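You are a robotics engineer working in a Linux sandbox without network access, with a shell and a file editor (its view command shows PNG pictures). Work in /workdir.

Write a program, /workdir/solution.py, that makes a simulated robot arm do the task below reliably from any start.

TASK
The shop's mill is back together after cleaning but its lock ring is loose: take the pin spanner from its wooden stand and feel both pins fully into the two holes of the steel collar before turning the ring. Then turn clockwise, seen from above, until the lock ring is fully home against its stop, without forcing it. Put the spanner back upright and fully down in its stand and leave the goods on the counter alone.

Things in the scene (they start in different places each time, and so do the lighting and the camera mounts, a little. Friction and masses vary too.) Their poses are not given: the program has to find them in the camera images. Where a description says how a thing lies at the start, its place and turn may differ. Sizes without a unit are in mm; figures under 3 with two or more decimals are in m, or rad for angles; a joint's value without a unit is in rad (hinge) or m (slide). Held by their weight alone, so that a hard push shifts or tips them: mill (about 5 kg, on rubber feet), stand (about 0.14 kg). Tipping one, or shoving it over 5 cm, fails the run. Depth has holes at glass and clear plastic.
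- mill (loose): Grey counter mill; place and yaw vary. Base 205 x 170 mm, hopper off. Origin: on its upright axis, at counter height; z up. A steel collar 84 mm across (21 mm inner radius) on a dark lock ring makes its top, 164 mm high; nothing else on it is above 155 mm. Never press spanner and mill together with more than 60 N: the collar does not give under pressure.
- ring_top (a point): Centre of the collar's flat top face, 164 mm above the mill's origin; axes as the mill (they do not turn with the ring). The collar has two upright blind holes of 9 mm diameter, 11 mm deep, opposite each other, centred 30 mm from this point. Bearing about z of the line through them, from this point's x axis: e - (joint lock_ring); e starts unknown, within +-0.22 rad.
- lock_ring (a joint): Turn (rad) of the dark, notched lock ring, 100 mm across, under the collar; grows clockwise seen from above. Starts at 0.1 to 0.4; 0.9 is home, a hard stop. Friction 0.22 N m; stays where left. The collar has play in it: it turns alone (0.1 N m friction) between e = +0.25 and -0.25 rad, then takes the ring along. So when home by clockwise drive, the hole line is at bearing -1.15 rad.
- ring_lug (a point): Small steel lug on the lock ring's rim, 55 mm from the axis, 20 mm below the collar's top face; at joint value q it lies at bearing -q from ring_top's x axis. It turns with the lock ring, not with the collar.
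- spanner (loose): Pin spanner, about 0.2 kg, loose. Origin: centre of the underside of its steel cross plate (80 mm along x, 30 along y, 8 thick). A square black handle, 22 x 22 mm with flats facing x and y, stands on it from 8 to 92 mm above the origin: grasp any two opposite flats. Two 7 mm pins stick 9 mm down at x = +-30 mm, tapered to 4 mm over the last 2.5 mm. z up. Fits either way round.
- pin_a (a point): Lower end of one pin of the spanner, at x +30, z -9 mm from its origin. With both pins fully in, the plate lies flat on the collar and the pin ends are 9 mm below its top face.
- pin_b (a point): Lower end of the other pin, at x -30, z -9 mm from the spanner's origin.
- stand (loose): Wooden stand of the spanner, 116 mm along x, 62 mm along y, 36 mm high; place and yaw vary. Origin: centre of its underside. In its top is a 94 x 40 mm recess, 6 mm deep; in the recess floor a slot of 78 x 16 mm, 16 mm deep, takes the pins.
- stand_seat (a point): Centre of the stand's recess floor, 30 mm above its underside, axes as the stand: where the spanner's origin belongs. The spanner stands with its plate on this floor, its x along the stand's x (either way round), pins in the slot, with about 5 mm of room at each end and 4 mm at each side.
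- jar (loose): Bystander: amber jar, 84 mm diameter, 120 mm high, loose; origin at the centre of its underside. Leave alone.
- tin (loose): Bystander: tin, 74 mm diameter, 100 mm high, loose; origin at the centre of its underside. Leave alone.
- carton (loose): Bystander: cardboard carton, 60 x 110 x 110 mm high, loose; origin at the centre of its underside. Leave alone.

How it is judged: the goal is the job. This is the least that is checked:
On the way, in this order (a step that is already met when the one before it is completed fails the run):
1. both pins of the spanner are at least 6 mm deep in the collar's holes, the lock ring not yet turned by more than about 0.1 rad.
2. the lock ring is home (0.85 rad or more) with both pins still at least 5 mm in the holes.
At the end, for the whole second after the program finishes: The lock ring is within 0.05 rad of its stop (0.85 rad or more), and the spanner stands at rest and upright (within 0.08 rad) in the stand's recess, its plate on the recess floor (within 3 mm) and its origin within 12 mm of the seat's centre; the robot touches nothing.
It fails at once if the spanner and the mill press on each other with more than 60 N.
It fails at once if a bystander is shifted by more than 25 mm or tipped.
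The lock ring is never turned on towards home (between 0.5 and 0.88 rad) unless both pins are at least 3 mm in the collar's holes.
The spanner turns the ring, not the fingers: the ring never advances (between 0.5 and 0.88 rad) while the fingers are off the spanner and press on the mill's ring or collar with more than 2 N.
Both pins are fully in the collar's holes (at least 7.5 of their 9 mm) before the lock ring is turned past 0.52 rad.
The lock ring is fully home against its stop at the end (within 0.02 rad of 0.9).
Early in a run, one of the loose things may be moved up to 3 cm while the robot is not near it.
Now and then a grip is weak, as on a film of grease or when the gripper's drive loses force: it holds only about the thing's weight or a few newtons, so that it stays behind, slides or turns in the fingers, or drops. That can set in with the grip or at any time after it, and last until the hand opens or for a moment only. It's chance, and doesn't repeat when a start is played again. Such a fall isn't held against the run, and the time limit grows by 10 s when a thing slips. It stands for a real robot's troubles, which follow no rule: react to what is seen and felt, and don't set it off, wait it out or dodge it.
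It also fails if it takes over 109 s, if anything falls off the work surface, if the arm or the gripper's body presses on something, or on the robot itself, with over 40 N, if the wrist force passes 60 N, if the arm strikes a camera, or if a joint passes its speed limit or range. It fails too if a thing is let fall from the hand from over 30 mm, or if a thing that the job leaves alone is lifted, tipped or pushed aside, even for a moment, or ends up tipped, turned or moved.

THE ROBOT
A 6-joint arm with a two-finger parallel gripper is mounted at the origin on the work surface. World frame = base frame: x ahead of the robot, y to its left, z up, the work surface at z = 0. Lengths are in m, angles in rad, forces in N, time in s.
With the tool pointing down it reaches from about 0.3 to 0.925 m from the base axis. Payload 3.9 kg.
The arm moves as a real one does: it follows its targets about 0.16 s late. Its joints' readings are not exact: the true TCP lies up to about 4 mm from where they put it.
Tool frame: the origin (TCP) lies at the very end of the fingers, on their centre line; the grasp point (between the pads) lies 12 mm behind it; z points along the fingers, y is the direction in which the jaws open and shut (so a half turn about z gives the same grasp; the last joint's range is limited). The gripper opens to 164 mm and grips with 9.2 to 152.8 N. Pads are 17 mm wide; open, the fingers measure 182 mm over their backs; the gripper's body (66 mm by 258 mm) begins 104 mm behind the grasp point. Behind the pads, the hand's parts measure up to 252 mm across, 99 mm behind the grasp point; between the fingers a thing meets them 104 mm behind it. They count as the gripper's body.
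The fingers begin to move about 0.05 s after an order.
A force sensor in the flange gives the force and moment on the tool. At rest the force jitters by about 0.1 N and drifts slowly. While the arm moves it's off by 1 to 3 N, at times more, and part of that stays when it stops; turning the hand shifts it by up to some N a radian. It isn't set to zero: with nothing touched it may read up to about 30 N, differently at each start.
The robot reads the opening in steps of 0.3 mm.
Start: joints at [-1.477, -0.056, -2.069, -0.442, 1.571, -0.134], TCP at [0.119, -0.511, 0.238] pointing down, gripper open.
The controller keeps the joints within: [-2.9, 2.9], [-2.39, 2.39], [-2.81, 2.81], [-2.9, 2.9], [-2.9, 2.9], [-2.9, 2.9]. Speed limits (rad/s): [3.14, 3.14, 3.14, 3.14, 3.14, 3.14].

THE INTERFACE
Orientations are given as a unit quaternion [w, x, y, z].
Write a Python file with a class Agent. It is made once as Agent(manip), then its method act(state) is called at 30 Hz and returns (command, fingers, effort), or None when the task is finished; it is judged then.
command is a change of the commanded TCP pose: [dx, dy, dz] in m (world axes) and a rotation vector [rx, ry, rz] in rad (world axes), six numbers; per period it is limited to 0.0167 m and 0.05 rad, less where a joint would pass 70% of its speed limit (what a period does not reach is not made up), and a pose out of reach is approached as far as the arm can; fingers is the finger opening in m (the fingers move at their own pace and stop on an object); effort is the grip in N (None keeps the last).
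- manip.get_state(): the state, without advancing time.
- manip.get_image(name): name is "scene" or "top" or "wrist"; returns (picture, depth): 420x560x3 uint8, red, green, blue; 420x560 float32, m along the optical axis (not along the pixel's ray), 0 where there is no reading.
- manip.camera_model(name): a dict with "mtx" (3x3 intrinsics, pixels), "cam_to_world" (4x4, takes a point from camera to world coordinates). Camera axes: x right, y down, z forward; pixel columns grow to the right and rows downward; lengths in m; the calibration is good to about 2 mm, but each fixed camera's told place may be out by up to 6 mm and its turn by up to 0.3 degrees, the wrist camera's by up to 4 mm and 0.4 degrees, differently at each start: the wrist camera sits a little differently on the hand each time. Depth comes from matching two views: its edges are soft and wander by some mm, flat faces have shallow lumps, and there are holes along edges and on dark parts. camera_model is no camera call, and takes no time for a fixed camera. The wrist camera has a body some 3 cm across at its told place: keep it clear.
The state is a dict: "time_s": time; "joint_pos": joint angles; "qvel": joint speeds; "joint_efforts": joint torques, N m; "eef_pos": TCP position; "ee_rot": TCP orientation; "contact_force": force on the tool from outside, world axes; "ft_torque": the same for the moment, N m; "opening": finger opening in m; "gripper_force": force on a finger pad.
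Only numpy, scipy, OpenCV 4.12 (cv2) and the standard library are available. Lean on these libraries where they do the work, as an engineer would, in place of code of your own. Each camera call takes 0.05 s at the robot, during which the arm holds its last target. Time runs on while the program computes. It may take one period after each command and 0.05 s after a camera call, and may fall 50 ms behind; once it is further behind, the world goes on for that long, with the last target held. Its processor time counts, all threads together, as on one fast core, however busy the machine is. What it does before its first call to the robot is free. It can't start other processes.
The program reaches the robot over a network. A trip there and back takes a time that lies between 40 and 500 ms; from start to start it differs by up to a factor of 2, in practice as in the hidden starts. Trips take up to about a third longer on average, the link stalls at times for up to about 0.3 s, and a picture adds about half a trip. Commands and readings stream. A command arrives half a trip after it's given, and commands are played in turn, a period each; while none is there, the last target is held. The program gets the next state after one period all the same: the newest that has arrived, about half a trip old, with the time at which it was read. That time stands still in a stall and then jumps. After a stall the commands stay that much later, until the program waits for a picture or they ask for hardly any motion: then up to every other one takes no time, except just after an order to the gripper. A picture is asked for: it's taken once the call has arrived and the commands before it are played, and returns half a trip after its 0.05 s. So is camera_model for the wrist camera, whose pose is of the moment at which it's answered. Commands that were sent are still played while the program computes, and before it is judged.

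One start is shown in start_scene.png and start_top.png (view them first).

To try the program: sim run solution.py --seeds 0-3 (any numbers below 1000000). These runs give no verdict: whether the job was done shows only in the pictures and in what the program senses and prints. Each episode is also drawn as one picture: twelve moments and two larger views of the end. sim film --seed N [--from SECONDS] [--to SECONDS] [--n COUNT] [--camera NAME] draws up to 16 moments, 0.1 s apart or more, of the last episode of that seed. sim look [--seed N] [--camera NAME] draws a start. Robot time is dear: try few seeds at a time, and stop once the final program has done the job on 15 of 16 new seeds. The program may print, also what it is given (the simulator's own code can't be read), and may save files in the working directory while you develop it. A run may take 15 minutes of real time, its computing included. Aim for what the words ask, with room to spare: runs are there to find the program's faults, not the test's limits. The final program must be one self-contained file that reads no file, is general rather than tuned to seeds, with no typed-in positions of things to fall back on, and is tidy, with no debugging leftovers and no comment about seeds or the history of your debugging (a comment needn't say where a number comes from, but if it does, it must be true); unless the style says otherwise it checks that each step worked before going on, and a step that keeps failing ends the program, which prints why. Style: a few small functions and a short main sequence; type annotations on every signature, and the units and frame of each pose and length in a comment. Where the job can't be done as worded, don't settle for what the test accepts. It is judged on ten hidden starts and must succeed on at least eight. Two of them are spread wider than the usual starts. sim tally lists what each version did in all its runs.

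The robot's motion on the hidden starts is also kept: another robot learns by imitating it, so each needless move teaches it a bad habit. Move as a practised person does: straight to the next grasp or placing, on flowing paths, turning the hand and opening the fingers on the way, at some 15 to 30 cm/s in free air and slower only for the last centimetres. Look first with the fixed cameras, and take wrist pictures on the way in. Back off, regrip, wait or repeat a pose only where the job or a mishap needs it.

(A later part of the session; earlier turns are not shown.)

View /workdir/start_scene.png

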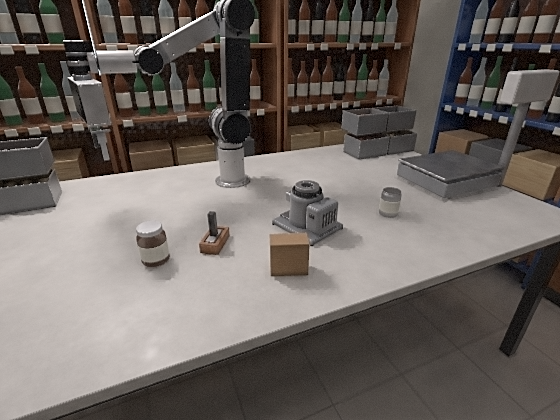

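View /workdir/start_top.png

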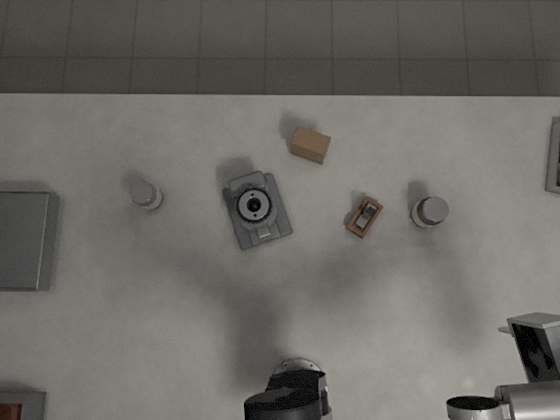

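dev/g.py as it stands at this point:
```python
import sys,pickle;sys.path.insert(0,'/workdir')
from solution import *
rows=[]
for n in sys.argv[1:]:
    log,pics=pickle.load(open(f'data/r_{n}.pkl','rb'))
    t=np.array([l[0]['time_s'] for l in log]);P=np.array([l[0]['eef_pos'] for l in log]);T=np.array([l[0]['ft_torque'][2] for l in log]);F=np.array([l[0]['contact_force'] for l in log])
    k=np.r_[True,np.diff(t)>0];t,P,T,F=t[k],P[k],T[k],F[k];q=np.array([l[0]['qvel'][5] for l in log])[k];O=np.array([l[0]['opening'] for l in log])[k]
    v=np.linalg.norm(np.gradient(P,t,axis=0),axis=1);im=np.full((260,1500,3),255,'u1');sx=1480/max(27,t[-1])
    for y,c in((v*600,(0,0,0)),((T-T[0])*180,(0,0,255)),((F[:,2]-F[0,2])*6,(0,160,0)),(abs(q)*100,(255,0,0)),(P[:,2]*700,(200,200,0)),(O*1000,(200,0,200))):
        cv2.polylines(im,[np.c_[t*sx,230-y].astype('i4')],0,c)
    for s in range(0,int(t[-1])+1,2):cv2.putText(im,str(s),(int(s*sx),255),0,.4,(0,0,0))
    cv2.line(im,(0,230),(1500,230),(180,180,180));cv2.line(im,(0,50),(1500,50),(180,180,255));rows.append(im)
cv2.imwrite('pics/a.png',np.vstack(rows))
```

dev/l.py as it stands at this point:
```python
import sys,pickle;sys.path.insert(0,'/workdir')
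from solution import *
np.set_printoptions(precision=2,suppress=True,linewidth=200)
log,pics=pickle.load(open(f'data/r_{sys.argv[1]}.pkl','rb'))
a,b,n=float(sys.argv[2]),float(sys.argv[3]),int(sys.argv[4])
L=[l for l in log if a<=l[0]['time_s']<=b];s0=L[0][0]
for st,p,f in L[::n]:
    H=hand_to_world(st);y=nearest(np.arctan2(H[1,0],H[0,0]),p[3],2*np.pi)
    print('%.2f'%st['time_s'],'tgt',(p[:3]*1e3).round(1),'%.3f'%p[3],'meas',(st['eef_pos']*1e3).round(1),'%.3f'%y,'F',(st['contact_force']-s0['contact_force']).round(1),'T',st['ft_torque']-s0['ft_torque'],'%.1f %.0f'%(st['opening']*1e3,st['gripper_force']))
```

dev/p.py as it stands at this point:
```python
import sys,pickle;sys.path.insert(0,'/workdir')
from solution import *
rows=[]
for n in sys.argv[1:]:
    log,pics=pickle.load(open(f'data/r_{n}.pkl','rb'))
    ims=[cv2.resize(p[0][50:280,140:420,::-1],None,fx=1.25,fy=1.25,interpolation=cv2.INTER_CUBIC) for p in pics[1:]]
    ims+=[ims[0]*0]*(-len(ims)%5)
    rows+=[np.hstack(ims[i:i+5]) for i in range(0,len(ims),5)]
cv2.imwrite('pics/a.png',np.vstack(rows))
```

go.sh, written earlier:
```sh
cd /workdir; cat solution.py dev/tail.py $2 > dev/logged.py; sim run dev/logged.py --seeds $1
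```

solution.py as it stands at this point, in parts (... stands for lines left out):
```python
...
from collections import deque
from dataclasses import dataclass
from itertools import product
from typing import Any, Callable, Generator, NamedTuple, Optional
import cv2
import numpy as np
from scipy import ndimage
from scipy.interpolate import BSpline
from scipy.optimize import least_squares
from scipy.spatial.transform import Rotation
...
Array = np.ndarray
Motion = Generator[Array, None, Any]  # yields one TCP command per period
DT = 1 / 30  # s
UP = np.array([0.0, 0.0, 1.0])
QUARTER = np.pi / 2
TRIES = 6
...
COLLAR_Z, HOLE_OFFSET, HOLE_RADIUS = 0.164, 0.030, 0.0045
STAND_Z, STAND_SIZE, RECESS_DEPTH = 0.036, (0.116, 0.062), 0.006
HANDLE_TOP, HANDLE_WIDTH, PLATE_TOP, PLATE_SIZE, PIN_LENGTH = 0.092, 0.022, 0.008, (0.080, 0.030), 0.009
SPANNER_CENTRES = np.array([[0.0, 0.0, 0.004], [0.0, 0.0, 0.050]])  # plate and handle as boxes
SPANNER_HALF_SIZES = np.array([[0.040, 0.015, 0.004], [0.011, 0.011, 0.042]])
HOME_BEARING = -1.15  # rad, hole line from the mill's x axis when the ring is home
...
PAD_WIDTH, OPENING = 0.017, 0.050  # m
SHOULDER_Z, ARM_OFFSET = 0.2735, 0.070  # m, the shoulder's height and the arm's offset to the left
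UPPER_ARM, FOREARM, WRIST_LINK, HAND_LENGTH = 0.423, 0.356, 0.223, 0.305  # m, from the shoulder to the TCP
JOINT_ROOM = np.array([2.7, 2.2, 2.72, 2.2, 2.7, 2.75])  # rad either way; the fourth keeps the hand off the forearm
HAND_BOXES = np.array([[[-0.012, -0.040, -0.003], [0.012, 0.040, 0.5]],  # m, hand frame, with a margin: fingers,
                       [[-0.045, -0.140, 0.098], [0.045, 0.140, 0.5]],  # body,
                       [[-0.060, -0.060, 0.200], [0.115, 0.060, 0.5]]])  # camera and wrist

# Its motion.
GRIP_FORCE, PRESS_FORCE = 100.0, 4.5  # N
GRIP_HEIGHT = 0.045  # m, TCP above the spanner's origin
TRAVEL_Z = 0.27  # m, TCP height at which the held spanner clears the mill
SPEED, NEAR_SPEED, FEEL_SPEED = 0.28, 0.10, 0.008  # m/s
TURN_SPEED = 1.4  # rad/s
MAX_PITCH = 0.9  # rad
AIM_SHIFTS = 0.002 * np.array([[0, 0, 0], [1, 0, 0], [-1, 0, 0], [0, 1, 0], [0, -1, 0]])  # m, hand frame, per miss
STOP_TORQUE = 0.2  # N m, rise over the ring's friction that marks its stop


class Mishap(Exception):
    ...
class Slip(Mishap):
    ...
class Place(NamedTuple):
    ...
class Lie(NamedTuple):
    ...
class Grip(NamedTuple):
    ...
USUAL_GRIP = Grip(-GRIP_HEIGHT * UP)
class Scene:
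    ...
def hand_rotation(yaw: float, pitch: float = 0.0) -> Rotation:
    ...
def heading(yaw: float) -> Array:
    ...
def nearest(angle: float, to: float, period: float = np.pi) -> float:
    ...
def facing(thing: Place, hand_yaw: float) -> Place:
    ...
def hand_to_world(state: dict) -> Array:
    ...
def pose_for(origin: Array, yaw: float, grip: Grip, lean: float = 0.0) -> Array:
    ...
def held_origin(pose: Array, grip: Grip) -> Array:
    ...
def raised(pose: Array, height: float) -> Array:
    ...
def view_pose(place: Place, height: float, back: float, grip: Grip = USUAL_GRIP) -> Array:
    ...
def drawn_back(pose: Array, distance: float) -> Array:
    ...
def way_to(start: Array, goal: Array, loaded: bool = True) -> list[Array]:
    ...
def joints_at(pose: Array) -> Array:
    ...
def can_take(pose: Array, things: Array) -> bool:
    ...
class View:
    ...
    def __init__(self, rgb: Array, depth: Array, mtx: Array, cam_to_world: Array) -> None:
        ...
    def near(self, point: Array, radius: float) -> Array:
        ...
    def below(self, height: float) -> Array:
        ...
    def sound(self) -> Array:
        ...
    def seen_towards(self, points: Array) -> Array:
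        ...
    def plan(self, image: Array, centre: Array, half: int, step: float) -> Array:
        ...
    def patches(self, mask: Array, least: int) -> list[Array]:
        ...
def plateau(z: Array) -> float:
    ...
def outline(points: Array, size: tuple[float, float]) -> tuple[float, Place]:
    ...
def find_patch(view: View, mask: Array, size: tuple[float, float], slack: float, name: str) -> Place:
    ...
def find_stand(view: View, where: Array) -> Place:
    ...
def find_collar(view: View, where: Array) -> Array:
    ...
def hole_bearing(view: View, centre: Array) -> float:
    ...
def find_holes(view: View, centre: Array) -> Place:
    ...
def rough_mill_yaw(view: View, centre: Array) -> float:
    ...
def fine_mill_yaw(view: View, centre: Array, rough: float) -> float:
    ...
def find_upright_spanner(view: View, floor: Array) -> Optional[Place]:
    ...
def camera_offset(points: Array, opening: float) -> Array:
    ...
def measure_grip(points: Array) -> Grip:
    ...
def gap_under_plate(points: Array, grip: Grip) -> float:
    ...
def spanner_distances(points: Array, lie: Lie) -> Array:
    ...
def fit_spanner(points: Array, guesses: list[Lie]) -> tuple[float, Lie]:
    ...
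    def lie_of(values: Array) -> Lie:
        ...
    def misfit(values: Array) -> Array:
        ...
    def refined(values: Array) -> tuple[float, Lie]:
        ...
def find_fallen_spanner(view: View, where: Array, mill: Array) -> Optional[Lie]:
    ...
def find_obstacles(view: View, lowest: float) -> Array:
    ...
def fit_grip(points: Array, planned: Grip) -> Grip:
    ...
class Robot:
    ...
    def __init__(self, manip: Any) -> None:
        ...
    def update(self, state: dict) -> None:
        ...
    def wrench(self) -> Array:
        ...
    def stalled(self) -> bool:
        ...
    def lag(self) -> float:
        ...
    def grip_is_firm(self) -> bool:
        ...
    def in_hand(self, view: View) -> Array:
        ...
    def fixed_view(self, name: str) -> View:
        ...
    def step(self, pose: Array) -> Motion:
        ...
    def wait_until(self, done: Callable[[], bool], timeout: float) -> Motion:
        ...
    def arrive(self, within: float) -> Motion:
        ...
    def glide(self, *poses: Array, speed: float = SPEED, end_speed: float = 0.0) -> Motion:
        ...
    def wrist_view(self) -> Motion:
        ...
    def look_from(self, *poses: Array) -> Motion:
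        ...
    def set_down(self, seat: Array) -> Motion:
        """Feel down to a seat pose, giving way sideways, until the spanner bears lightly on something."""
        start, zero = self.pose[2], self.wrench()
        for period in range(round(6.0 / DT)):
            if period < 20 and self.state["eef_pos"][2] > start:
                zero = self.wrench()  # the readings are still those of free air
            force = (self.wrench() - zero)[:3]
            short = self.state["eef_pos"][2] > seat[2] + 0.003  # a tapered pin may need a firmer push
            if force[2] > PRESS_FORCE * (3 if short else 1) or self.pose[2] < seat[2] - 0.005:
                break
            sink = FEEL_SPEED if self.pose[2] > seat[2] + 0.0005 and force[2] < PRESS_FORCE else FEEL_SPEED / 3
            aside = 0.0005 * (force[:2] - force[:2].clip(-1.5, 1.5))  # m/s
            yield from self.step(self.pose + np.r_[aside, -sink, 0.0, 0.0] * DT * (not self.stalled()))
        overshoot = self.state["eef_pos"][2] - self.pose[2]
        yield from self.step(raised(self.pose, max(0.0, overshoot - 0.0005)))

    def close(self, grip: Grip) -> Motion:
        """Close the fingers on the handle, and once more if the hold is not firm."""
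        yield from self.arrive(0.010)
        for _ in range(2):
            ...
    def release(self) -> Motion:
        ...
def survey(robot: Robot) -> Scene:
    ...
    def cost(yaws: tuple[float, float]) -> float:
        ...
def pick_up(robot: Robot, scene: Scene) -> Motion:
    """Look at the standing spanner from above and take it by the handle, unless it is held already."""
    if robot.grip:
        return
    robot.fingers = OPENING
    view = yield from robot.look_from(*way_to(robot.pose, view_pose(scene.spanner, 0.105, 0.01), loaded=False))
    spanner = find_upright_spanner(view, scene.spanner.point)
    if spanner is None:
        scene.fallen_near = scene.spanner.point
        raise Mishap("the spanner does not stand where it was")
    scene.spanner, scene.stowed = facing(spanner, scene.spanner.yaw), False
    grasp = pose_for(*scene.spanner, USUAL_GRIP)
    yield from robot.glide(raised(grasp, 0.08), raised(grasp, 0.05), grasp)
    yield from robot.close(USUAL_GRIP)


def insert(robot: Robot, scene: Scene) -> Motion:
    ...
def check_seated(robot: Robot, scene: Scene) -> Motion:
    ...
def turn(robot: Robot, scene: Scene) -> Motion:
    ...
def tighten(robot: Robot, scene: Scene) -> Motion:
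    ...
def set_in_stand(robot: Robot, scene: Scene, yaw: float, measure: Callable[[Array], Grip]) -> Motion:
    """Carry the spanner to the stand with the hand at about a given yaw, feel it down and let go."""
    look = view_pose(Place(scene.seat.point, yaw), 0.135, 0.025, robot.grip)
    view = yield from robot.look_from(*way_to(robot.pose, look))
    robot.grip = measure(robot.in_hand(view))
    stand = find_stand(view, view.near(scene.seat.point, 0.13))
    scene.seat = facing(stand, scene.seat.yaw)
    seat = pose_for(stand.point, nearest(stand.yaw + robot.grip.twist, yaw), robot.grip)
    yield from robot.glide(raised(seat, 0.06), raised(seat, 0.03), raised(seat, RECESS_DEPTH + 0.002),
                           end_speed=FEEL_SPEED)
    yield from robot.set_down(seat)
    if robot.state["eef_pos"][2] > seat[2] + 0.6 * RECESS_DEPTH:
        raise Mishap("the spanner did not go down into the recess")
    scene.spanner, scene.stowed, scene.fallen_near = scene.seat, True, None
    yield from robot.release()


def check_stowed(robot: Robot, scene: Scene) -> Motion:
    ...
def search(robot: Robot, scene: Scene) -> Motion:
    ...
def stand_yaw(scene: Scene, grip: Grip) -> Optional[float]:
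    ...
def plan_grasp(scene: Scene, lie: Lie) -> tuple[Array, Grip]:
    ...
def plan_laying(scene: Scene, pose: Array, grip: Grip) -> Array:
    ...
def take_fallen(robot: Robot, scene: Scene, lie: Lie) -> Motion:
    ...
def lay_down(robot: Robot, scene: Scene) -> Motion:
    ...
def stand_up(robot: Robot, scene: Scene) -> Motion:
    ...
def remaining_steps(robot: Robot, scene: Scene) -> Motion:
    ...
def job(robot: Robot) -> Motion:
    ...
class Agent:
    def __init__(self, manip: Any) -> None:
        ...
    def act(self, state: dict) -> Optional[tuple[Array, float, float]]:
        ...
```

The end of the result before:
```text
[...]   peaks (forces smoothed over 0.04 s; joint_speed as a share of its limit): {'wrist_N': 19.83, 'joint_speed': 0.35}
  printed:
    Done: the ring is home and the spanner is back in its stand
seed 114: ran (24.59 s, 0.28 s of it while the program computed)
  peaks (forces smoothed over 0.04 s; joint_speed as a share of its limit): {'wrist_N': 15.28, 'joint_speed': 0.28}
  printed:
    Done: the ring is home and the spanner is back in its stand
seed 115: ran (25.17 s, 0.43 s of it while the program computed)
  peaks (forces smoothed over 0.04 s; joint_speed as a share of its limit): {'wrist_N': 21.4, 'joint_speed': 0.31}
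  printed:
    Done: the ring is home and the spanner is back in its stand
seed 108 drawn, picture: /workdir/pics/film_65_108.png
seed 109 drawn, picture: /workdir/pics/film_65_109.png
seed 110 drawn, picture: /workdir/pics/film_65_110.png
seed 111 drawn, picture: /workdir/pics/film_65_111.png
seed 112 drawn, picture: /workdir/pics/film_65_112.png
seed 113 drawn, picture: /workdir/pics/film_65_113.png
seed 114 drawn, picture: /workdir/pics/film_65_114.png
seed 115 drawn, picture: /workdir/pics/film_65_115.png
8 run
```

```bash
cd /workdir; cp pics/film_65_108.png pics/keep108.png; sim film --seed 108 --from 5 --to 22 --n 16 --camera wrist; bash dev/go.sh 108 | tee /tmp/o; n=$(grep -o 'r_....' /tmp/o | tail -1 | cut -c3-); python3 dev/g.py $n; python3 - <<E
import pickle,numpy as np
log,_=pickle.load(open('/workdir/data/r_$n.pkl','rb'));F=np.array([l[0]['contact_force'] for l in log]);i=np.argmax(np.linalg.norm(F-F[0],axis=1));print(log[i][0]['time_s'],F[i]-F[0])
E
```

View /workdir/pics/a.png

```text
picture: /workdir/pics/part_3_108.png
seed 108: ran (23.79 s)
  peaks (forces smoothed over 0.04 s; joint_speed as a share of its limit): {'wrist_N': 16.26, 'joint_speed': 0.3}
  printed:
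      gap_under_plate 0.05 mm, grip [ -1.6549   0.     -44.2792] 0.00
      turn felt True target beyond home 0.037 mill yaw -0.14 [0.4624 0.2886 0.1573]
      upright [ 1.8345 -2.0698  0.4198]
    Done: the ring is home and the spanner is back in its stand
    LOG r_3805
seed 108 drawn, picture: /workdir/pics/film_66_108.png
1 run
13.2917 [ -4.9021471  -10.41714515  14.22188027]
```

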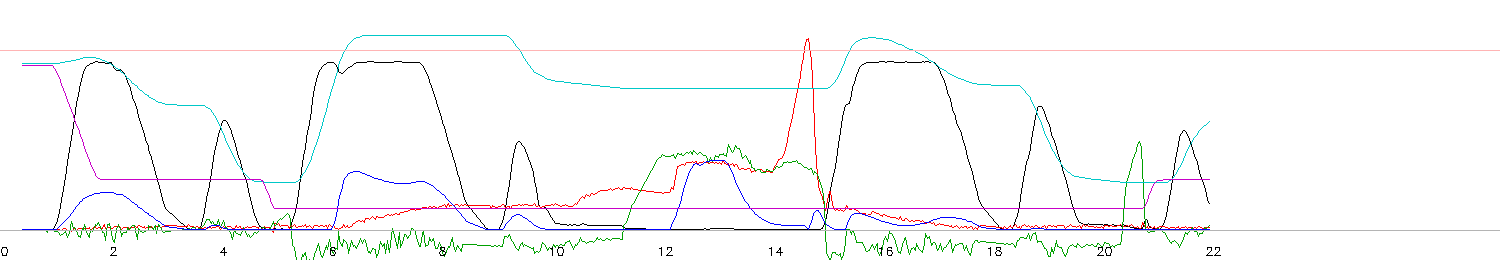

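View /workdir/pics/part_3_108.png

```bash
cd /workdir; python3 dev/l.py 3805 11.5 15.8 3 | cut -c1-170; python3 dev/p.py 3805; cat > dev/t9.py <<'E'
import sys,pickle,glob;sys.path.insert(0,'/workdir')
from solution import *
log,pics=pickle.load(open('data/r_3805.pkl','rb'))
class F: fixed_view=lambda s,n:View(*pics[0][:4])
sc=survey(F());print(sc)
for i in(2,3):
    v=View(*pics[i][:4]);print(fine_mill_yaw(v,np.array([0.4624,0.2886,0.1573]),sc.mill_yaw))
E
python3 dev/t9.py
```

View /workdir/pics/a.png

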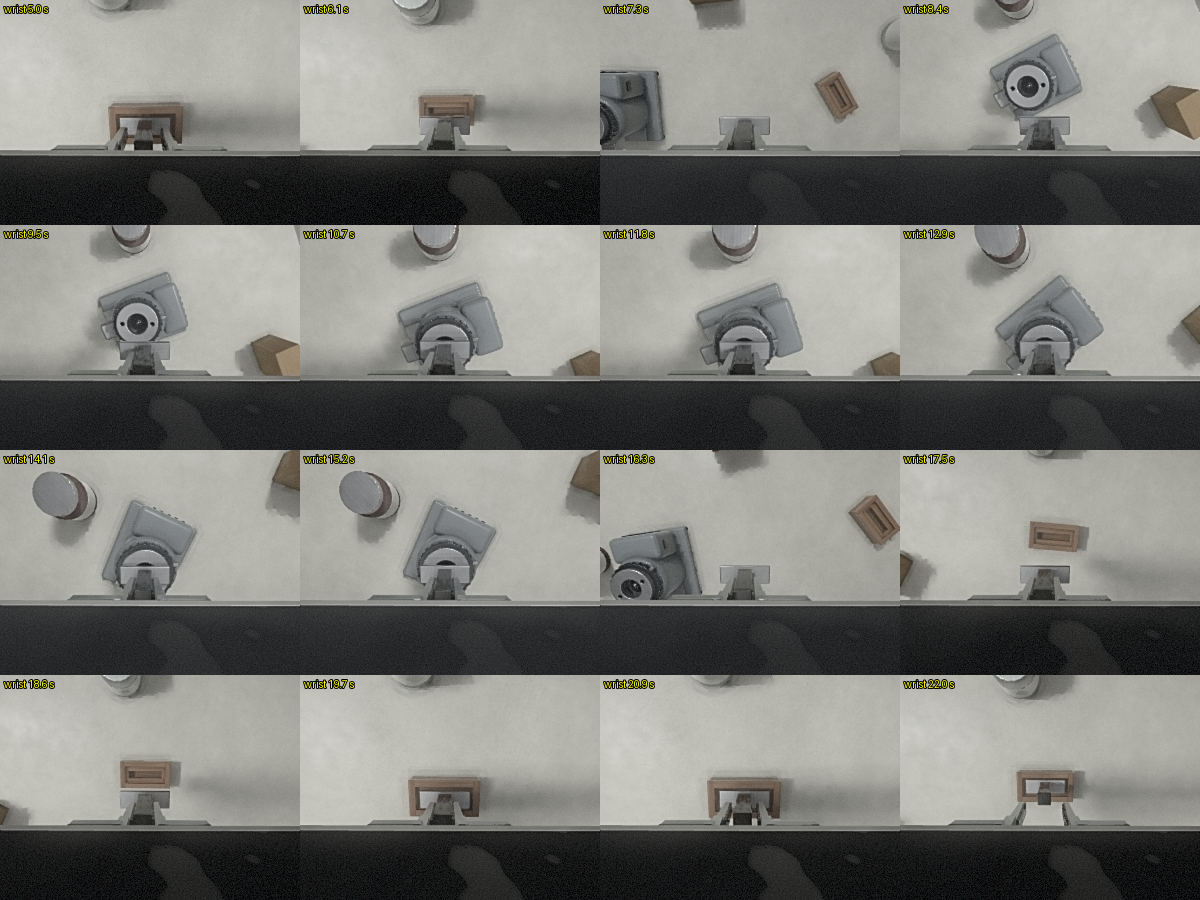

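```text
11.50 tgt [463.  289.7 201.8] 1.078 meas [463.4 290.2 202.3] 1.078 F [0. 0. 0.] T [0. 0. 0.] 21.6 99
11.99 tgt [463.  289.7 201.8] 1.072 meas [463.7 290.4 202.1] 1.078 F [-1.6 -1.4  8.6] T [-0.17  0.58 -0.01] 21.6 99
12.09 tgt [463.1 289.7 201.8] 1.045 meas [463.6 290.4 202.1] 1.078 F [-1.6 -1.3  9.3] T [-0.14  0.49 -0.02] 21.6 99
12.19 tgt [463.1 289.6 201.8] 0.998 meas [463.7 290.4 202.1] 1.078 F [-1.2 -1.2  9.1] T [-0.13  0.46 -0.02] 21.6 99
12.29 tgt [463.2 289.6 201.8] 0.933 meas [463.7 290.4 202.1] 1.076 F [-1.  -1.3  9.4] T [-0.16  0.4   0.  ] 21.6 99
12.39 tgt [463.3 289.5 201.8] 0.863 meas [463.6 290.4 202.1] 1.060 F [-0.7 -2.   9.4] T [-0.52  0.43  0.14] 21.6 99
12.49 tgt [463.4 289.4 201.8] 0.793 meas [463.7 290.3 202.1] 1.026 F [ 0.2 -3.1  9.4] T [-0.75  0.31  0.14] 21.6 99
12.60 tgt [463.5 289.3 201.8] 0.723 meas [463.7 290.2 202.1] 0.968 F [-0.2 -3.3  9.9] T [-0.93  0.28  0.15] 21.6 99
12.70 tgt [463.5 289.2 201.8] 0.653 meas [463.8 290.  202.1] 0.904 F [-0.3 -4.   9.5] T [-1.1   0.22  0.16] 21.6 99
12.79 tgt [463.6 289.1 201.8] 0.583 meas [463.8 289.9 202.1] 0.844 F [-0.6 -4.2  9.5] T [-1.21  0.2   0.15] 21.6 99
12.89 tgt [463.7 289.  201.8] 0.513 meas [463.9 289.8 202.1] 0.777 F [-0.6 -4.7  9. ] T [-1.32  0.17  0.15] 21.6 99
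12.99 tgt [463.7 288.8 201.8] 0.446 meas [464.  289.7 202.1] 0.708 F [-0.5 -5.5  8.2] T [-1.4   0.16  0.15] 21.6 99
13.10 tgt [463.8 288.6 201.8] 0.396 meas [464.1 289.5 202.1] 0.632 F [-0.8 -4.4  8.9] T [-1.45  0.19  0.15] 21.6 99
13.20 tgt [463.8 288.5 201.8] 0.359 meas [464.1 289.3 202.1] 0.562 F [-0.6 -6.1  9.5] T [-1.52  0.24  0.16] 21.6 99
13.29 tgt [463.8 288.3 201.8] 0.333 meas [464.2 289.2 202.1] 0.499 F [-0.9 -5.9 11. ] T [-1.56  0.29  0.15] 21.6 99
13.40 tgt [463.8 288.2 201.8] 0.313 meas [464.3 289.  202.1] 0.435 F [-1.5 -5.  10.2] T [-1.57  0.32  0.13] 21.6 99
13.49 tgt [463.8 288.1 201.8] 0.299 meas [464.4 288.9 202.1] 0.393 F [-1.7 -5.9 10.3] T [-1.58  0.38  0.12] 21.6 99
13.60 tgt [463.8 288.  201.8] 0.289 meas [464.4 288.8 202.1] 0.356 F [-2.1 -3.9  9.2] T [-1.42  0.39  0.11] 21.6 99
13.70 tgt [463.8 287.9 201.8] 0.281 meas [464.5 288.7 202.1] 0.331 F [-1.  -3.9  8.3] T [-1.3   0.39  0.11] 21.6 99
13.79 tgt [463.8 287.9 201.8] 0.276 meas [464.5 288.6 202.1] 0.314 F [-2.1 -3.9  6.8] T [-1.21  0.39  0.1 ] 21.6 99
13.89 tgt [463.8 287.9 201.8] 0.271 meas [464.5 288.6 202.1] 0.300 F [-2.1 -3.1  6.4] T [-1.08  0.4   0.11] 21.6 99
13.99 tgt [463.8 287.9 201.8] 0.266 meas [464.5 288.5 202.1] 0.290 F [-2.3 -2.7  6.9] T [-1.   0.4  0.1] 21.6 99
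14.09 tgt [463.8 287.9 201.8] 0.261 meas [464.5 288.5 202.1] 0.283 F [-2.2 -2.9  6.5] T [-1.    0.39  0.1 ] 21.6 99
14.20 tgt [463.8 287.9 201.8] 0.256 meas [464.4 288.5 202.1] 0.277 F [-3.2 -3.7  7.2] T [-1.07  0.78  0.17] 21.6 99
14.30 tgt [463.8 287.9 201.8] 0.251 meas [464.4 288.5 202.1] 0.272 F [-4.1 -4.2  8. ] T [-1.17  1.01  0.19] 21.6 99
14.39 tgt [463.8 287.8 201.8] 0.246 meas [464.4 288.5 202.1] 0.267 F [-4.2 -3.8  8. ] T [-1.2   1.09  0.31] 21.6 99
14.50 tgt [463.8 287.8 201.8] 0.254 meas [464.4 288.5 202.1] 0.262 F [-4.8 -4.5  8.2] T [-1.27  1.14  0.47] 21.6 99
14.60 tgt [463.8 287.9 201.8] 0.284 meas [464.3 288.5 202.1] 0.258 F [-4.5 -4.4  7.9] T [-1.31  1.12  0.63] 21.6 99
14.68 tgt [463.8 287.9 201.8] 0.299 meas [464.3 288.5 202.1] 0.254 F [-4.5 -4.4  7.2] T [-1.34  1.1   0.79] 21.6 99
14.80 tgt [463.8 287.9 205.8] 0.299 meas [464.3 288.5 202.1] 0.254 F [-4.3 -4.1  7. ] T [-1.34  1.06  0.72] 21.6 99
14.89 tgt [463.8 287.9 215.8] 0.299 meas [464.3 288.5 202.1] 0.268 F [-4.  -2.9  6.2] T [-1.19  0.95  0.14] 21.6 99
15.00 tgt [463.8 287.9 231.8] 0.299 meas [464.3 288.6 202.1] 0.287 F [-0.1 -0.8  3.6] T [-0.46 -0.14 -0.04] 21.6 99
15.08 tgt [463.8 287.9 253.8] 0.299 meas [463.4 288.6 202.4] 0.295 F [ 4.   3.8 -7. ] T [ 0.61 -1.41 -0.09] 21.6 99
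15.19 tgt [462.5 269.  268.7] 0.253 meas [462.9 288.2 207.8] 0.298 F [ 4.4  3.5 -6.9] T [ 0.58 -1.62 -0.08] 21.6 99
15.30 tgt [460.6 241.3 272.2] 0.186 meas [462.8 288.4 219.9] 0.299 F [ 2.1  3.4 -7.5] T [ 0.68 -1.11 -0.11] 21.6 99
15.39 tgt [458.7 213.4 273.6] 0.119 meas [463.  288.4 235.5] 0.299 F [ 3.1  4.5 -7.4] T [ 0.78 -1.12 -0.12] 21.6 99
15.49 tgt [456.9 185.5 273.9] 0.051 meas [463.1 282.6 255.1] 0.285 F [ 4.2  6.8 -3.1] T [ 1.19 -1.15 -0.11] 21.6 99
15.58 tgt [455.  157.5 273.7] -0.017 meas [462.7 265.1 266.4] 0.242 F [ 4.   3.8 -3.7] T [ 0.87 -1.13 -0.11] 21.6 99
15.70 tgt [453.1 129.6 272.9] -0.085 meas [461.1 235.3 272.5] 0.170 F [ 2.8  4.3 -5.3] T [ 0.72 -1.11 -0.13] 21.6 99
15.79 tgt [451.2 101.7 271.3] -0.152 meas [459.4 210.1 274. ] 0.109 F [ 3.9  4.3 -6.5] T [ 0.69 -1.1  -0.13] 21.6 99
Scene(seat=Place(point=array([ 0.43605852, -0.30506206,  0.02776484]), yaw=np.float64(-1.0891239292643107)), collar=Place(point=array([0.48448237, 0.29425718, 0.16325473]), yaw=np.float64(1.0821041362364845)), mill_yaw=-0.13737783350656052, spanner=Place(point=array([ 0.43605852, -0.30506206,  0.02776484]), yaw=np.float64(-1.0891239292643107)), misses=0, ring_home=False, stowed=False, fallen_near=None, obstacles=None)
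-0.14137446381530316
-0.14025609283548407
```

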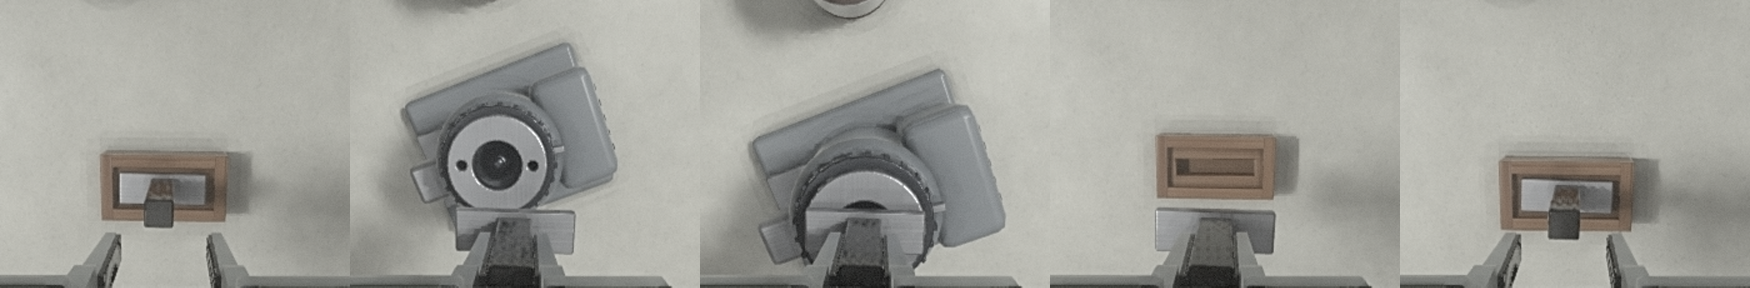

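```bash
cd /workdir; python3 dev/l.py 3805 9.7 11.6 3 | cut -c1-170; cat > dev/t10.py <<'E'
import sys,pickle,glob,os;sys.path.insert(0,'/workdir')
from solution import *
np.set_printoptions(precision=1,suppress=True,linewidth=200)
for fn in sorted(glob.glob('data/r_*'),key=os.path.getmtime):
    log,_=pickle.load(open(fn,'rb'));S=[l[0] for l in log];P=np.array([s['eef_pos'] for s in S]);F=np.array([s['contact_force'] for s in S]);T=np.array([s['ft_torque'] for s in S]);q=np.array([s['qvel'] for s in S])
    on=np.flatnonzero((abs(P[:,2]-.206)<.008)&(abs(q[:,5])>.3)&(abs(q[:,:3]).max(1)<.02))
    if len(on)<3: continue
    z=P[on[-1],2];a=on[0];b=on[-1]
    while P[a,2]<z+.0085:a-=1
    c=a
    while P[c,2]>z+.001:c+=1
    while P[b,2]<z+.012:b+=1
    print(fn[-8:-4],'insert side moment',np.linalg.norm(T[c-2,:2]-T[a,:2]).round(2),'Fz',round(F[c-2,2]-F[a,2],1),' before lift side',np.linalg.norm(T[b-13,:2]-T[b+1,:2]).round(2),' lift dFz',(F[b-7:b,2]-F[b+1,2]),'side',np.linalg.norm(T[b-7:b,:2]-T[b+1,:2],axis=1).max().round(1))
E
python3 dev/t10.py
```

```text
9.70 tgt [463.1 289.9 212.3] 1.078 meas [463.5 285.7 230.8] 1.080 F [0. 0. 0.] T [0. 0. 0.] 21.6 99
9.78 tgt [463.1 289.9 211.5] 1.078 meas [463.2 288.1 223.6] 1.079 F [ 0.6 -2.4 -0.5] T [-0.01  0.01 -0.01] 21.6 99
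9.90 tgt [463.1 289.9 210.7] 1.078 meas [463.3 289.5 219. ] 1.079 F [ 0.2 -2.5  1. ] T [-0.06 -0.   -0.01] 21.6 99
9.99 tgt [463.1 289.9 209.9] 1.078 meas [463.4 289.9 215.6] 1.079 F [ 0.4 -2.2 -0.4] T [-0.05 -0.02 -0.  ] 21.6 99
10.09 tgt [463.1 289.9 209.1] 1.078 meas [463.2 290.  213.2] 1.078 F [ 0.2 -2.5  0.6] T [-0.07 -0.   -0.  ] 21.6 99
10.18 tgt [463.1 289.9 208.3] 1.078 meas [463.3 290.  212.2] 1.078 F [-0.1 -2.6  0.3] T [-0.08  0.   -0.  ] 21.6 99
10.30 tgt [463.1 289.9 207.5] 1.078 meas [463.3 290.1 211.2] 1.078 F [-0.2 -2.2  0.5] T [-0.07  0.   -0.  ] 21.6 99
10.39 tgt [463.1 289.9 206.7] 1.078 meas [463.2 290.  210.4] 1.078 F [-0.2 -2.4  1.3] T [-0.07  0.   -0.01] 21.6 99
10.49 tgt [463.1 289.9 205.9] 1.078 meas [463.2 290.  209.5] 1.078 F [ 0.1 -3.   0.6] T [-0.12  0.05  0.01] 21.6 99
10.58 tgt [463.1 289.9 205.1] 1.078 meas [463.2 290.  208.7] 1.078 F [-1.1 -3.6  1.8] T [-0.38  0.26  0.04] 21.6 99
10.69 tgt [463.1 289.9 204.3] 1.078 meas [463.  289.9 207.7] 1.078 F [-0.8 -3.9  0.9] T [-0.55  0.3   0.06] 21.6 99
10.79 tgt [463.1 289.9 203.5] 1.078 meas [463.  289.9 206.9] 1.078 F [-1.3 -4.3  1.2] T [-0.66  0.4   0.06] 21.6 99
10.89 tgt [463.1 289.9 202.7] 1.078 meas [463.  289.9 206.1] 1.078 F [-1.1 -4.6  1.9] T [-0.75  0.44  0.07] 21.6 99
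10.98 tgt [463.1 289.8 201.9] 1.078 meas [463.  290.  205.4] 1.078 F [-1.2 -4.6  1.3] T [-0.81  0.49  0.08] 21.6 99
11.10 tgt [463.1 289.8 201.7] 1.078 meas [463.1 290.  204.4] 1.078 F [-1.9 -4.7  1.5] T [-0.88  0.58  0.08] 21.6 99
11.19 tgt [463.1 289.8 201.4] 1.078 meas [463.1 290.  203.7] 1.078 F [-1.6 -4.6  1.7] T [-0.91  0.62  0.09] 21.6 99
11.29 tgt [463.1 289.7 201.1] 1.078 meas [463.1 290.  202.9] 1.078 F [-2.  -4.1  1.7] T [-0.91  0.66  0.1 ] 21.6 99
11.38 tgt [463.  289.7 200.9] 1.078 meas [463.1 290.  202.3] 1.078 F [-2.2 -5.5  3.8] T [-0.94  0.78  0.1 ] 21.6 99
11.50 tgt [463.  289.7 201.8] 1.078 meas [463.4 290.2 202.3] 1.078 F [-3.2 -4.5  6.3] T [-0.74  1.04  0.08] 21.6 99
2f6b insert side moment 0.5 Fz 0.5  before lift side 4.67  lift dFz [17.2  6.1 -0.5 -2.3 -2.7 -1.2 -0.2] side 2.4
681f insert side moment 0.54 Fz 1.2  before lift side 3.93  lift dFz [16.9 10.1  0.8 -2.  -0.9  0.3 -0.1] side 2.1
ada0 insert side moment 0.02 Fz -0.5  before lift side 1.9  lift dFz [ 8.2  2.1 -3.1 -4.9 -2.8 -2.  -1.9] side 1.3
27ed insert side moment 0.01 Fz 0.2  before lift side 1.41  lift dFz [10.4  7.8  1.5 -0.1 -1.2 -0.4  0.6] side 1.7
d1a2 insert side moment 0.74 Fz 1.1  before lift side 1.45  lift dFz [ 8.1  2.6 -2.1 -1.4 -0.5  2.4  0.9] side 2.5
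9c8c insert side moment 0.16 Fz 0.3  before lift side 1.86  lift dFz [ 8.7  2.3 -1.6 -1.6 -0.5 -0.3 -0.2] side 1.7
ee2d insert side moment 0.01 Fz 0.1  before lift side 1.12  lift dFz [10.4  4.5 -0.3  0.5  0.5  0.6  0.8] side 1.5
5956 insert side moment 0.4 Fz 0.6  before lift side 2.92  lift dFz [ 7.5  1.  -1.4 -2.2 -1.  -1.  -1.5] side 0.6
5436 insert side moment 1.53 Fz 1.1  before lift side 2.16  lift dFz [ 9.7  4.   0.1 -0.3  1.   2.   0.5] side 1.4
098c insert side moment 0.5 Fz 0.8  before lift side 1.59  lift dFz [10.2  6.5 -0.3 -1.3 -0.8  0.7  1.4] side 2.2
2d40 insert side moment 0.48 Fz 0.4  before lift side 2.37  lift dFz [ 7.7  1.7 -0.6 -0.9  0.1  0.6 -0.4] side 1.3
503c insert side moment 0.38 Fz -0.5  before lift side 4.07  lift dFz [13.2  7.6  2.1  0.5 -1.  -0.1  0.2] side 1.1
9198 insert side moment 0.17 Fz 0.7  before lift side 1.41  lift dFz [ 1.7 -0.9 -1.4 -0.9 -0.8 -0.5  0.1] side 1.5
10b8 insert side moment 0.33 Fz 0.2  before lift side 2.73  lift dFz [10.   4.6  0.9 -0.4  0.1  0.3  1.8] side 1.0
bf5c insert side moment 0.37 Fz -0.0  before lift side 0.63  lift dFz [5.5 2.2 0.1 0.6 0.7 2.3 1.9] side 0.9
feb1 insert side moment 0.01 Fz -0.2  before lift side 0.37  lift dFz [ 9.6  4.8 -0.2 -0.5  0.4  0.5  0.9] side 1.5
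01a0 insert side moment 1.15 Fz 1.1  before lift side 1.6  lift dFz [ 9.5  3.1 -2.4 -2.5 -2.3 -1.7 -0. ] side 2.5
887a insert side moment 0.24 Fz -0.3  before lift side 1.21  lift dFz [ 1.3  0.9  0.9 -0.3  0.7  1.1  0.2] side 0.6
a38a insert side moment 0.03 Fz 0.1  before lift side 1.52  lift dFz [ 3.6  0.8 -0.   0.3 -0.   0.2 -0. ] side 0.1
4266 insert side moment 0.07 Fz 0.5  before lift side 0.88  lift dFz [ 9.4  4.2 -0.3 -1.1  0.2  1.2  0.2] side 1.7
e26c insert side moment 0.39 Fz 0.5  before lift side 2.97  lift dFz [ 8.5  1.8 -0.1 -1.1 -1.2  0.1 -0.2] side 1.1
2e0a insert side moment 0.01 Fz -0.8  before lift side 3.05  lift dFz [10.7  3.5  1.4  1.   1.5  1.2  2.5] side 0.4
c00f insert side moment 0.01 Fz 0.4  before lift side 2.02  lift dFz [ 2.7  0.   0.1 -0.4  0.2 -0.5  1. ] side 0.1
3b40 insert side moment 0.0 Fz -0.0  before lift side 1.53  lift dFz [ 9.   2.2 -2.1 -2.5 -1.6 -1.8 -1. ] side 1.3
a992 insert side moment 0.01 Fz 0.9  before lift side 2.93  lift dFz [10.6  6.3  0.1 -1.  -0.9 -0.3 -0.4] side 1.2
ca54 insert side moment 0.01 Fz 0.1  before lift side 1.9  lift dFz [ 9.3  5.1  0.7 -3.4 -2.1 -1.2  1.2] side 1.1
4aae insert side moment 1.57 Fz 0.9  before lift side 3.37  lift dFz [ 9.7  5.3  0.8 -0.3  0.1  0.9  1.1] side 1.7
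74af insert side moment 1.82 Fz 0.4  before lift side 2.0  lift dFz [ 8.1  5.3  5.3 -1.9 -0.4  1.4  1.3] side 2.0
cb1a insert side moment 1.45 Fz -0.1  before lift side 2.92  lift dFz [ 5.9  2.  -1.6 -2.2 -1.5 -1.1 -1.2] side 0.9
3805 insert side moment 1.06 Fz 0.6  before lift side 2.91  lift dFz [ 8.5  4.2  0.6 -0.8 -0.8  0.6  0.5] side 1.2
```

```bash
cd /workdir; for i in 1 2 3; do bash dev/go.sh 108 | grep -v drawn; done; sim tally | tail -20
```

```text
seed 108: ran (23.94 s, 0.16 s of it while the program computed)
  peaks (forces smoothed over 0.04 s; joint_speed as a share of its limit): {'wrist_N': 16.26, 'joint_speed': 0.3}
  printed:
      gap_under_plate 0.05 mm, grip [ -1.6549   0.     -44.2792] 0.00
      turn felt True target beyond home 0.037 mill yaw -0.14 [0.4624 0.2886 0.1573]
      upright [ 2.1163 -2.1734  0.2913]
    Done: the ring is home and the spanner is back in its stand
    LOG r_05ec
1 run
seed 108: ran (28.2 s, 0.17 s of it while the program computed)
  peaks (forces smoothed over 0.04 s; joint_speed as a share of its limit): {'wrist_N': 16.93, 'joint_speed': 0.3}
  printed:
    At 5.8 s: the spanner slipped out of the fingers
      gap_under_plate -0.01 mm, grip [ -1.0951   0.     -43.8706] 0.00
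      turn felt True target beyond home 0.069 mill yaw -0.14 [0.4624 0.2887 0.1573]
      upright [ 1.9309 -2.5846  0.2982]
    Done: the ring is home and the spanner is back in its stand
    WEAK 17 [(5.2, 32), (5.2, 13), (5.3, 7)] (5.7, 6)
    LOG r_e8c8
1 run
seed 108: ran (23.79 s)
  peaks (forces smoothed over 0.04 s; joint_speed as a share of its limit): {'wrist_N': 16.26, 'joint_speed': 0.3}
  printed:
      gap_under_plate 0.05 mm, grip [ -1.6549   0.     -44.2792] 0.00
      turn felt True target beyond home 0.037 mill yaw -0.14 [0.4624 0.2886 0.1573]
      upright [ 1.8345 -2.0698  0.4198]
    Done: the ring is home and the spanner is back in its stand
    LOG r_fb92
1 run
versions 1-3: 11 runs
version 4, dev/logged.py: 6 runs, on seeds 3-8; peak wrist force 17 N, highest fall 0 mm, largest shift of a thing to be left alone 0 mm
version 5, dev/logged.py: 6 runs, on seeds 3-8; peak wrist force 4 N, highest fall 188 mm, largest shift of a thing to be left alone 0 mm
version 6, dev/logged.py: 4 runs, on seeds 9-12; peak wrist force 34 N, highest fall 106 mm, largest shift of a thing to be left alone 0 mm
version 7, dev/logged.py: 4 runs, on seeds 11-14; peak wrist force 20 N, highest fall 173 mm, largest shift of a thing to be left alone 0 mm
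version 8, dev/logged.py: 4 runs, on seeds 11-14; peak wrist force 17 N, highest fall 192 mm, largest shift of a thing to be left alone 0 mm
version 9, dev/logged.py: 6 runs, on seeds 15-20; peak wrist force 68 N, highest fall 199 mm, largest shift of a thing to be left alone 2 mm
version 10, dev/logged.py: 1 runs, on seeds 15; peak wrist force 16 N, highest fall 0 mm, largest shift of a thing to be left alone 0 mm
version 11, dev/logged.py: 1 runs, on seeds 18; peak wrist force 14 N, highest fall 134 mm, largest shift of a thing to be left alone 0 mm
version 12, dev/logged.py: 3 runs, on seeds 21-23; peak wrist force 18 N, highest fall 160 mm, largest shift of a thing to be left alone 0 mm
version 13, dev/logged.py: 3 runs, on seeds 24-26; peak wrist force 22 N, highest fall 0 mm, largest shift of a thing to be left alone 0 mm
version 14, solution.py as it stands: 16 runs, on seeds 100-115; peak wrist force 49 N, highest fall 0 mm, largest shift of a thing to be left alone 0 mm
version 15, dev/logged.py: 4 runs, on seeds 108; peak wrist force 17 N, highest fall 0 mm, largest shift of a thing to be left alone 0 mm
```

```bash
cd /workdir; cat > dev/t11.py <<'E'
import sys,pickle,glob,os;sys.path.insert(0,'/workdir')
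from solution import *
np.set_printoptions(precision=1,suppress=True,linewidth=200)
def refine(view,stand):
    top=stand.point+RECESS_DEPTH*UP;step=.0005;half=170
    m=view.plan(view.wood.astype('f4'),top,half,step)>.5
    lab=ndimage.label(m)[0];m=lab==np.bincount(lab[m]).argmax()
    xy=top[:2]+(np.argwhere(m)[:,::-1]-half)*step
    c,s,d=cv2.minAreaRect(xy.astype('f4'));yaw=nearest(np.radians(d)+QUARTER*(s[0]<s[1]),0.)
    R=hand_rotation(yaw).as_matrix()[:2,:2];cam=(view.cam_to_world[:2,3]-c)@R;h=np.array(STAND_SIZE)/2
    side=(cam-cam.clip(-h,h))*STAND_Z/(view.cam_to_world[2,3]-top[2]+STAND_Z)
    return Place(np.r_[c-R@side/2,stand.point[2]],yaw),np.sort(s)[::-1]-abs(side)
A=[]
for fn in sorted(glob.glob('data/r_*'),key=os.path.getmtime):
    log,pics=pickle.load(open(fn,'rb'))
    if len(pics)<6 or pics[-1][4]['eef_pos'][2]>.2 or pics[-2][4]['opening']>.03: continue
    V=[View(*p[:4]) for p in (pics[-2],pics[-1])];tcp=pics[-1][4]['eef_pos']
    S=[find_stand(v,v.near(tcp,.13)) for v in V];C=[refine(v,s) for v,s in zip(V,S)];u=find_upright_spanner(V[1],S[1].point)
    R=hand_rotation(nearest(S[1].yaw+QUARTER,log[-1][1][3]));f=lambda d:R.inv().apply(d)[:2]*1e3
    r=np.r_[f(S[0].point-S[1].point),f(C[0][0].point-C[1][0].point),f(S[0].point-C[0][0].point),f(u.point-C[1][0].point),(S[0].yaw-C[0][0].yaw)*1e3,(C[0][0].yaw-C[1][0].yaw)*1e3,C[0][1]*1e3];A.append(r);print(fn[-8:-4],r)
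print('depth put-final | colour put-final | depth-colour at put | spanner-colour final | yaws | size');print(np.mean(A,0),np.std(A,0))
E
python3 dev/t11.py
```

```text
2f6b [  0.   -0.3   0.4  -0.4  -1.    0.7   0.5  -1.    1.7  -2.2 118.1  64.2]
681f [  0.7  -0.5   1.6  -0.7  -0.7   0.1   0.9   2.2  -1.8   2.5 118.4  63. ]
ada0 [ -0.3  -0.1   0.1  -0.1  -0.7   0.6   0.5   1.7  -6.3  -2.2 117.2  61.8]
27ed [ -0.1  -0.4   0.3   0.   -1.1   0.2  -0.1  -0.9  10.7   2.9 117.4  63.3]
d1a2 [  0.2  -0.5   1.1  -0.2  -0.9  -0.3  -0.3  -0.4   8.7  -8.  117.6  63.8]
9c8c [ -0.5  -0.1  -0.6  -0.4  -0.8   0.4  -1.3  -1.2   2.3  -1.7 118.9  63.2]
ee2d [  0.3  -0.8   1.2  -0.3  -1.1  -0.1   0.4  -1.   -9.7   9.6 117.7  62.6]
5956 [ -1.3  -0.1  -0.3  -0.7  -0.9   1.   -1.6  -0.   -3.4   4.  116.8  62.6]
5436 [ -0.6   0.1  -0.6   0.1  -0.5   0.7  -0.9   1.8   8.9  -8.5 118.6  62.7]
098c [ -0.1  -0.8   0.   -0.2  -0.3  -0.4   0.4   0.7  -2.4   2.9 115.4  60. ]
2d40 [ -0.5  -0.3   0.5  -0.1  -0.3   0.4   0.7   1.7   1.3 -13.6 116.7  61.9]
503c [  0.4  -1.   -0.5  -0.8  -1.4   0.6  -1.4  -1.5  -5.4   5.3 118.   64.1]
9198 [ -0.2  -0.9   0.4  -0.8  -0.9  -0.   -0.9  -0.8  -0.8  13.1 116.6  61.9]
10b8 [  0.3   0.2  -0.1  -0.1  -0.4   0.8  -1.5   1.9   4.2  -3.6 119.3  64.1]
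bf5c [ -0.2  -1.1  -0.4  -0.6  -1.3   0.7  -0.9  -2.    1.    4.6 117.9  63.4]
feb1 [ -0.5  -0.1   0.   -0.    0.5   0.4   1.2   1.7  -2.9   3.5 117.1  61.4]
01a0 [  0.   -0.1   0.6  -0.4  -0.8   0.2   0.   -0.1  -5.    5.6 116.9  62.8]
887a [ -0.8   0.1  -1.   -0.4  -0.2   0.8  -0.8  -0.2  -8.    5.1 117.8  62.4]
4266 [ -0.7   0.3   0.2  -0.   -0.3  -0.2   0.2   0.4  -0.8  16.2 118.5  64. ]
e26c [ -4.6  -1.   -2.2  -1.3  -3.5   0.7  -2.2  -1.1  -1.    1.7 116.5  62.3]
2e0a [  0.4  -0.3   0.6   0.2   0.1  -0.3   1.7   1.7   8.4   7.7 117.   60.5]
c00f [ -1.1  -0.4   0.   -0.2  -1.1  -0.1  -1.2  -0.2 -16.4  16.3 118.4  62.5]
a992 [ -2.1  -1.    0.3  -1.   -2.4   0.2  -1.9  -2.1  -2.2   3.2 117.6  62.6]
ca54 [  4.8   0.    3.4   0.4   2.5  -0.    6.4   1.1  -0.8  -2.4 117.4  62.4]
4aae [  0.7  -0.5   0.7   0.2  -1.1  -0.5  -0.5  -0.3 -32.8  12.3 118.1  63. ]
74af [  0.7  -0.4   0.2  -0.4  -0.2   0.2   0.5  -1.3   9.2  -8.8 116.8  62.3]
cb1a [ -0.    0.2  -0.2  -0.1  -1.4   0.5  -1.2   1.3   6.7  -5.8 116.7  64.6]
3805 [ -0.5  -0.2   0.8  -0.4   0.2  -0.2   4.1   0.3  -2.4  12.7 116.8  58.9]
05ec [  0.4  -0.2   0.8  -0.4   0.2  -0.2   3.5   0.5  -2.4  11.5 116.8  58.9]
e8c8 [  0.4  -0.3   1.   -0.7   0.1   0.1   3.8   0.2   7.8  -6.8 116.3  59.7]
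fb92 [ -0.5  -0.2   0.8  -0.4   0.2  -0.2   4.1   0.3  -2.4  12.7 116.8  58.9]
depth put-final | colour put-final | depth-colour at put | spanner-colour final | yaws | size
[ -0.2  -0.3   0.3  -0.3  -0.6   0.2   0.4   0.1  -1.2   2.9 117.4  62.3] [1.3 0.4 0.9 0.4 1.  0.4 2.  1.2 8.4 7.8 0.8 1.6]
```

```bash
cd /workdir; python3 - <<'E'
s=open('solution.py').read()
def rep(a,b,n=1):
    global s
    assert s.count(a)==n,(a,s.count(a))
    s=s.replace(a,b)
def cut(a,b,new):
    global s
    i=s.index(a);j=s.index(b,i) if b else len(s);s=s[:i]+new+s[j:]
cut('        start, zero = self.pose[2]','    def close','''        start, zero = self.pose[2], self.wrench()
        for period in range(round(5.0 / DT)):
            tcp_z = self.state["eef_pos"][2]
            if period < 20 and tcp_z > start:
                zero = self.wrench()  # the readings are still those of free air
            force = (self.wrench() - zero)[:3]
            short = tcp_z > seat[2] + 0.003  # a tapered pin may need a firmer push
            if force[2] > PRESS_FORCE * (2 if short else 1) or self.pose[2] < seat[2] - 0.005:
                break
            sink = FEEL_SPEED if self.pose[2] > seat[2] + 0.0005 and force[2] < PRESS_FORCE else FEEL_SPEED / 3
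            if self.pose[2] < min(tcp_z, start) - FEEL_LEAD:
                sink = 0.0
            aside = 0.0005 * (force[:2] - force[:2].clip(-1.5, 1.5))  # m/s
            yield from self.step(self.pose + np.r_[aside, -sink, 0.0, 0.0] * DT * (not self.stalled()))
        overshoot = self.state["eef_pos"][2] - self.pose[2]
        yield from self.step(raised(self.pose, max(0.0, overshoot - 0.0005)))

''')
rep("TURN_SPEED = 1.4","FEEL_LEAD = 0.003  # m, most that the target runs ahead of the arm while feeling; this bounds the force\nTURN_SPEED = 1.4")
rep('''    grasp = pose_for(*scene.spanner, USUAL_GRIP)
''','''    if np.linalg.norm(spanner.point - scene.seat.point) < 0.06:  # it stands in the stand, which may have moved
        scene.seat = scene.spanner
    grasp = pose_for(*scene.spanner, USUAL_GRIP)
''')
rep('''    scene.seat = facing(stand, scene.seat.yaw)
''','''    moved, scene.seat = stand.point - scene.seat.point, facing(stand, scene.seat.yaw)
    if moved @ heading(yaw) < -0.01:
        raise Mishap("the stand has moved and may be partly hidden behind the spanner")
''')
open('solution.py','w').write(s)
E
cat > dev/rim.py <<'E'

_fs = find_stand
def find_stand(v, w):
    r = _fs(v, w); a = _cur[0]
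    if a.robot.grip and not hasattr(a, 'off'):
        a.off = 1; print('FAULT stand aim 7 mm off'); return Place(r.point + .007 * heading(a.robot.pose[3]), r.yaw)
    return r
E
awk 'length>120{print FILENAME": "FNR}' solution.py; bash dev/go.sh 108-109 dev/rim.py
```

```text
seed 108: ran (32.72 s, 0.62 s of it while the program computed)
  peaks (forces smoothed over 0.04 s; joint_speed as a share of its limit): {'wrist_N': 35.5, 'joint_speed': 0.3}
  printed:
      gap_under_plate 0.02 mm, grip [ -0.8958   0.     -44.196 ] 0.00
      turn felt True target beyond home 0.065 mill yaw -0.14 [0.4625 0.2886 0.1573]
    FAULT stand aim 7 mm off
    At 25.2 s: the spanner did not go down into the recess
      upright [ 1.2086 -1.3076  0.5008]
    Done: the ring is home and the spanner is back in its stand
    LOG r_e347
seed 109: ran (24.47 s, 0.35 s of it while the program computed)
  peaks (forces smoothed over 0.04 s; joint_speed as a share of its limit): {'wrist_N': 16.93, 'joint_speed': 0.3}
  printed:
      gap_under_plate -0.00 mm, grip [ -0.6692   0.     -44.5144] 0.00
      turn felt True target beyond home 0.048 mill yaw -0.16 [ 0.4829 -0.3124  0.1617]
    FAULT stand aim 7 mm off
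      upright [ 0.4296 -7.2006 -0.1641]
    Done: the ring is home and the spanner is back in its stand
    LOG r_4530
seed 108 drawn, picture: /workdir/pics/film_71_108.png
seed 109 drawn, picture: /workdir/pics/film_71_109.png
2 run
```

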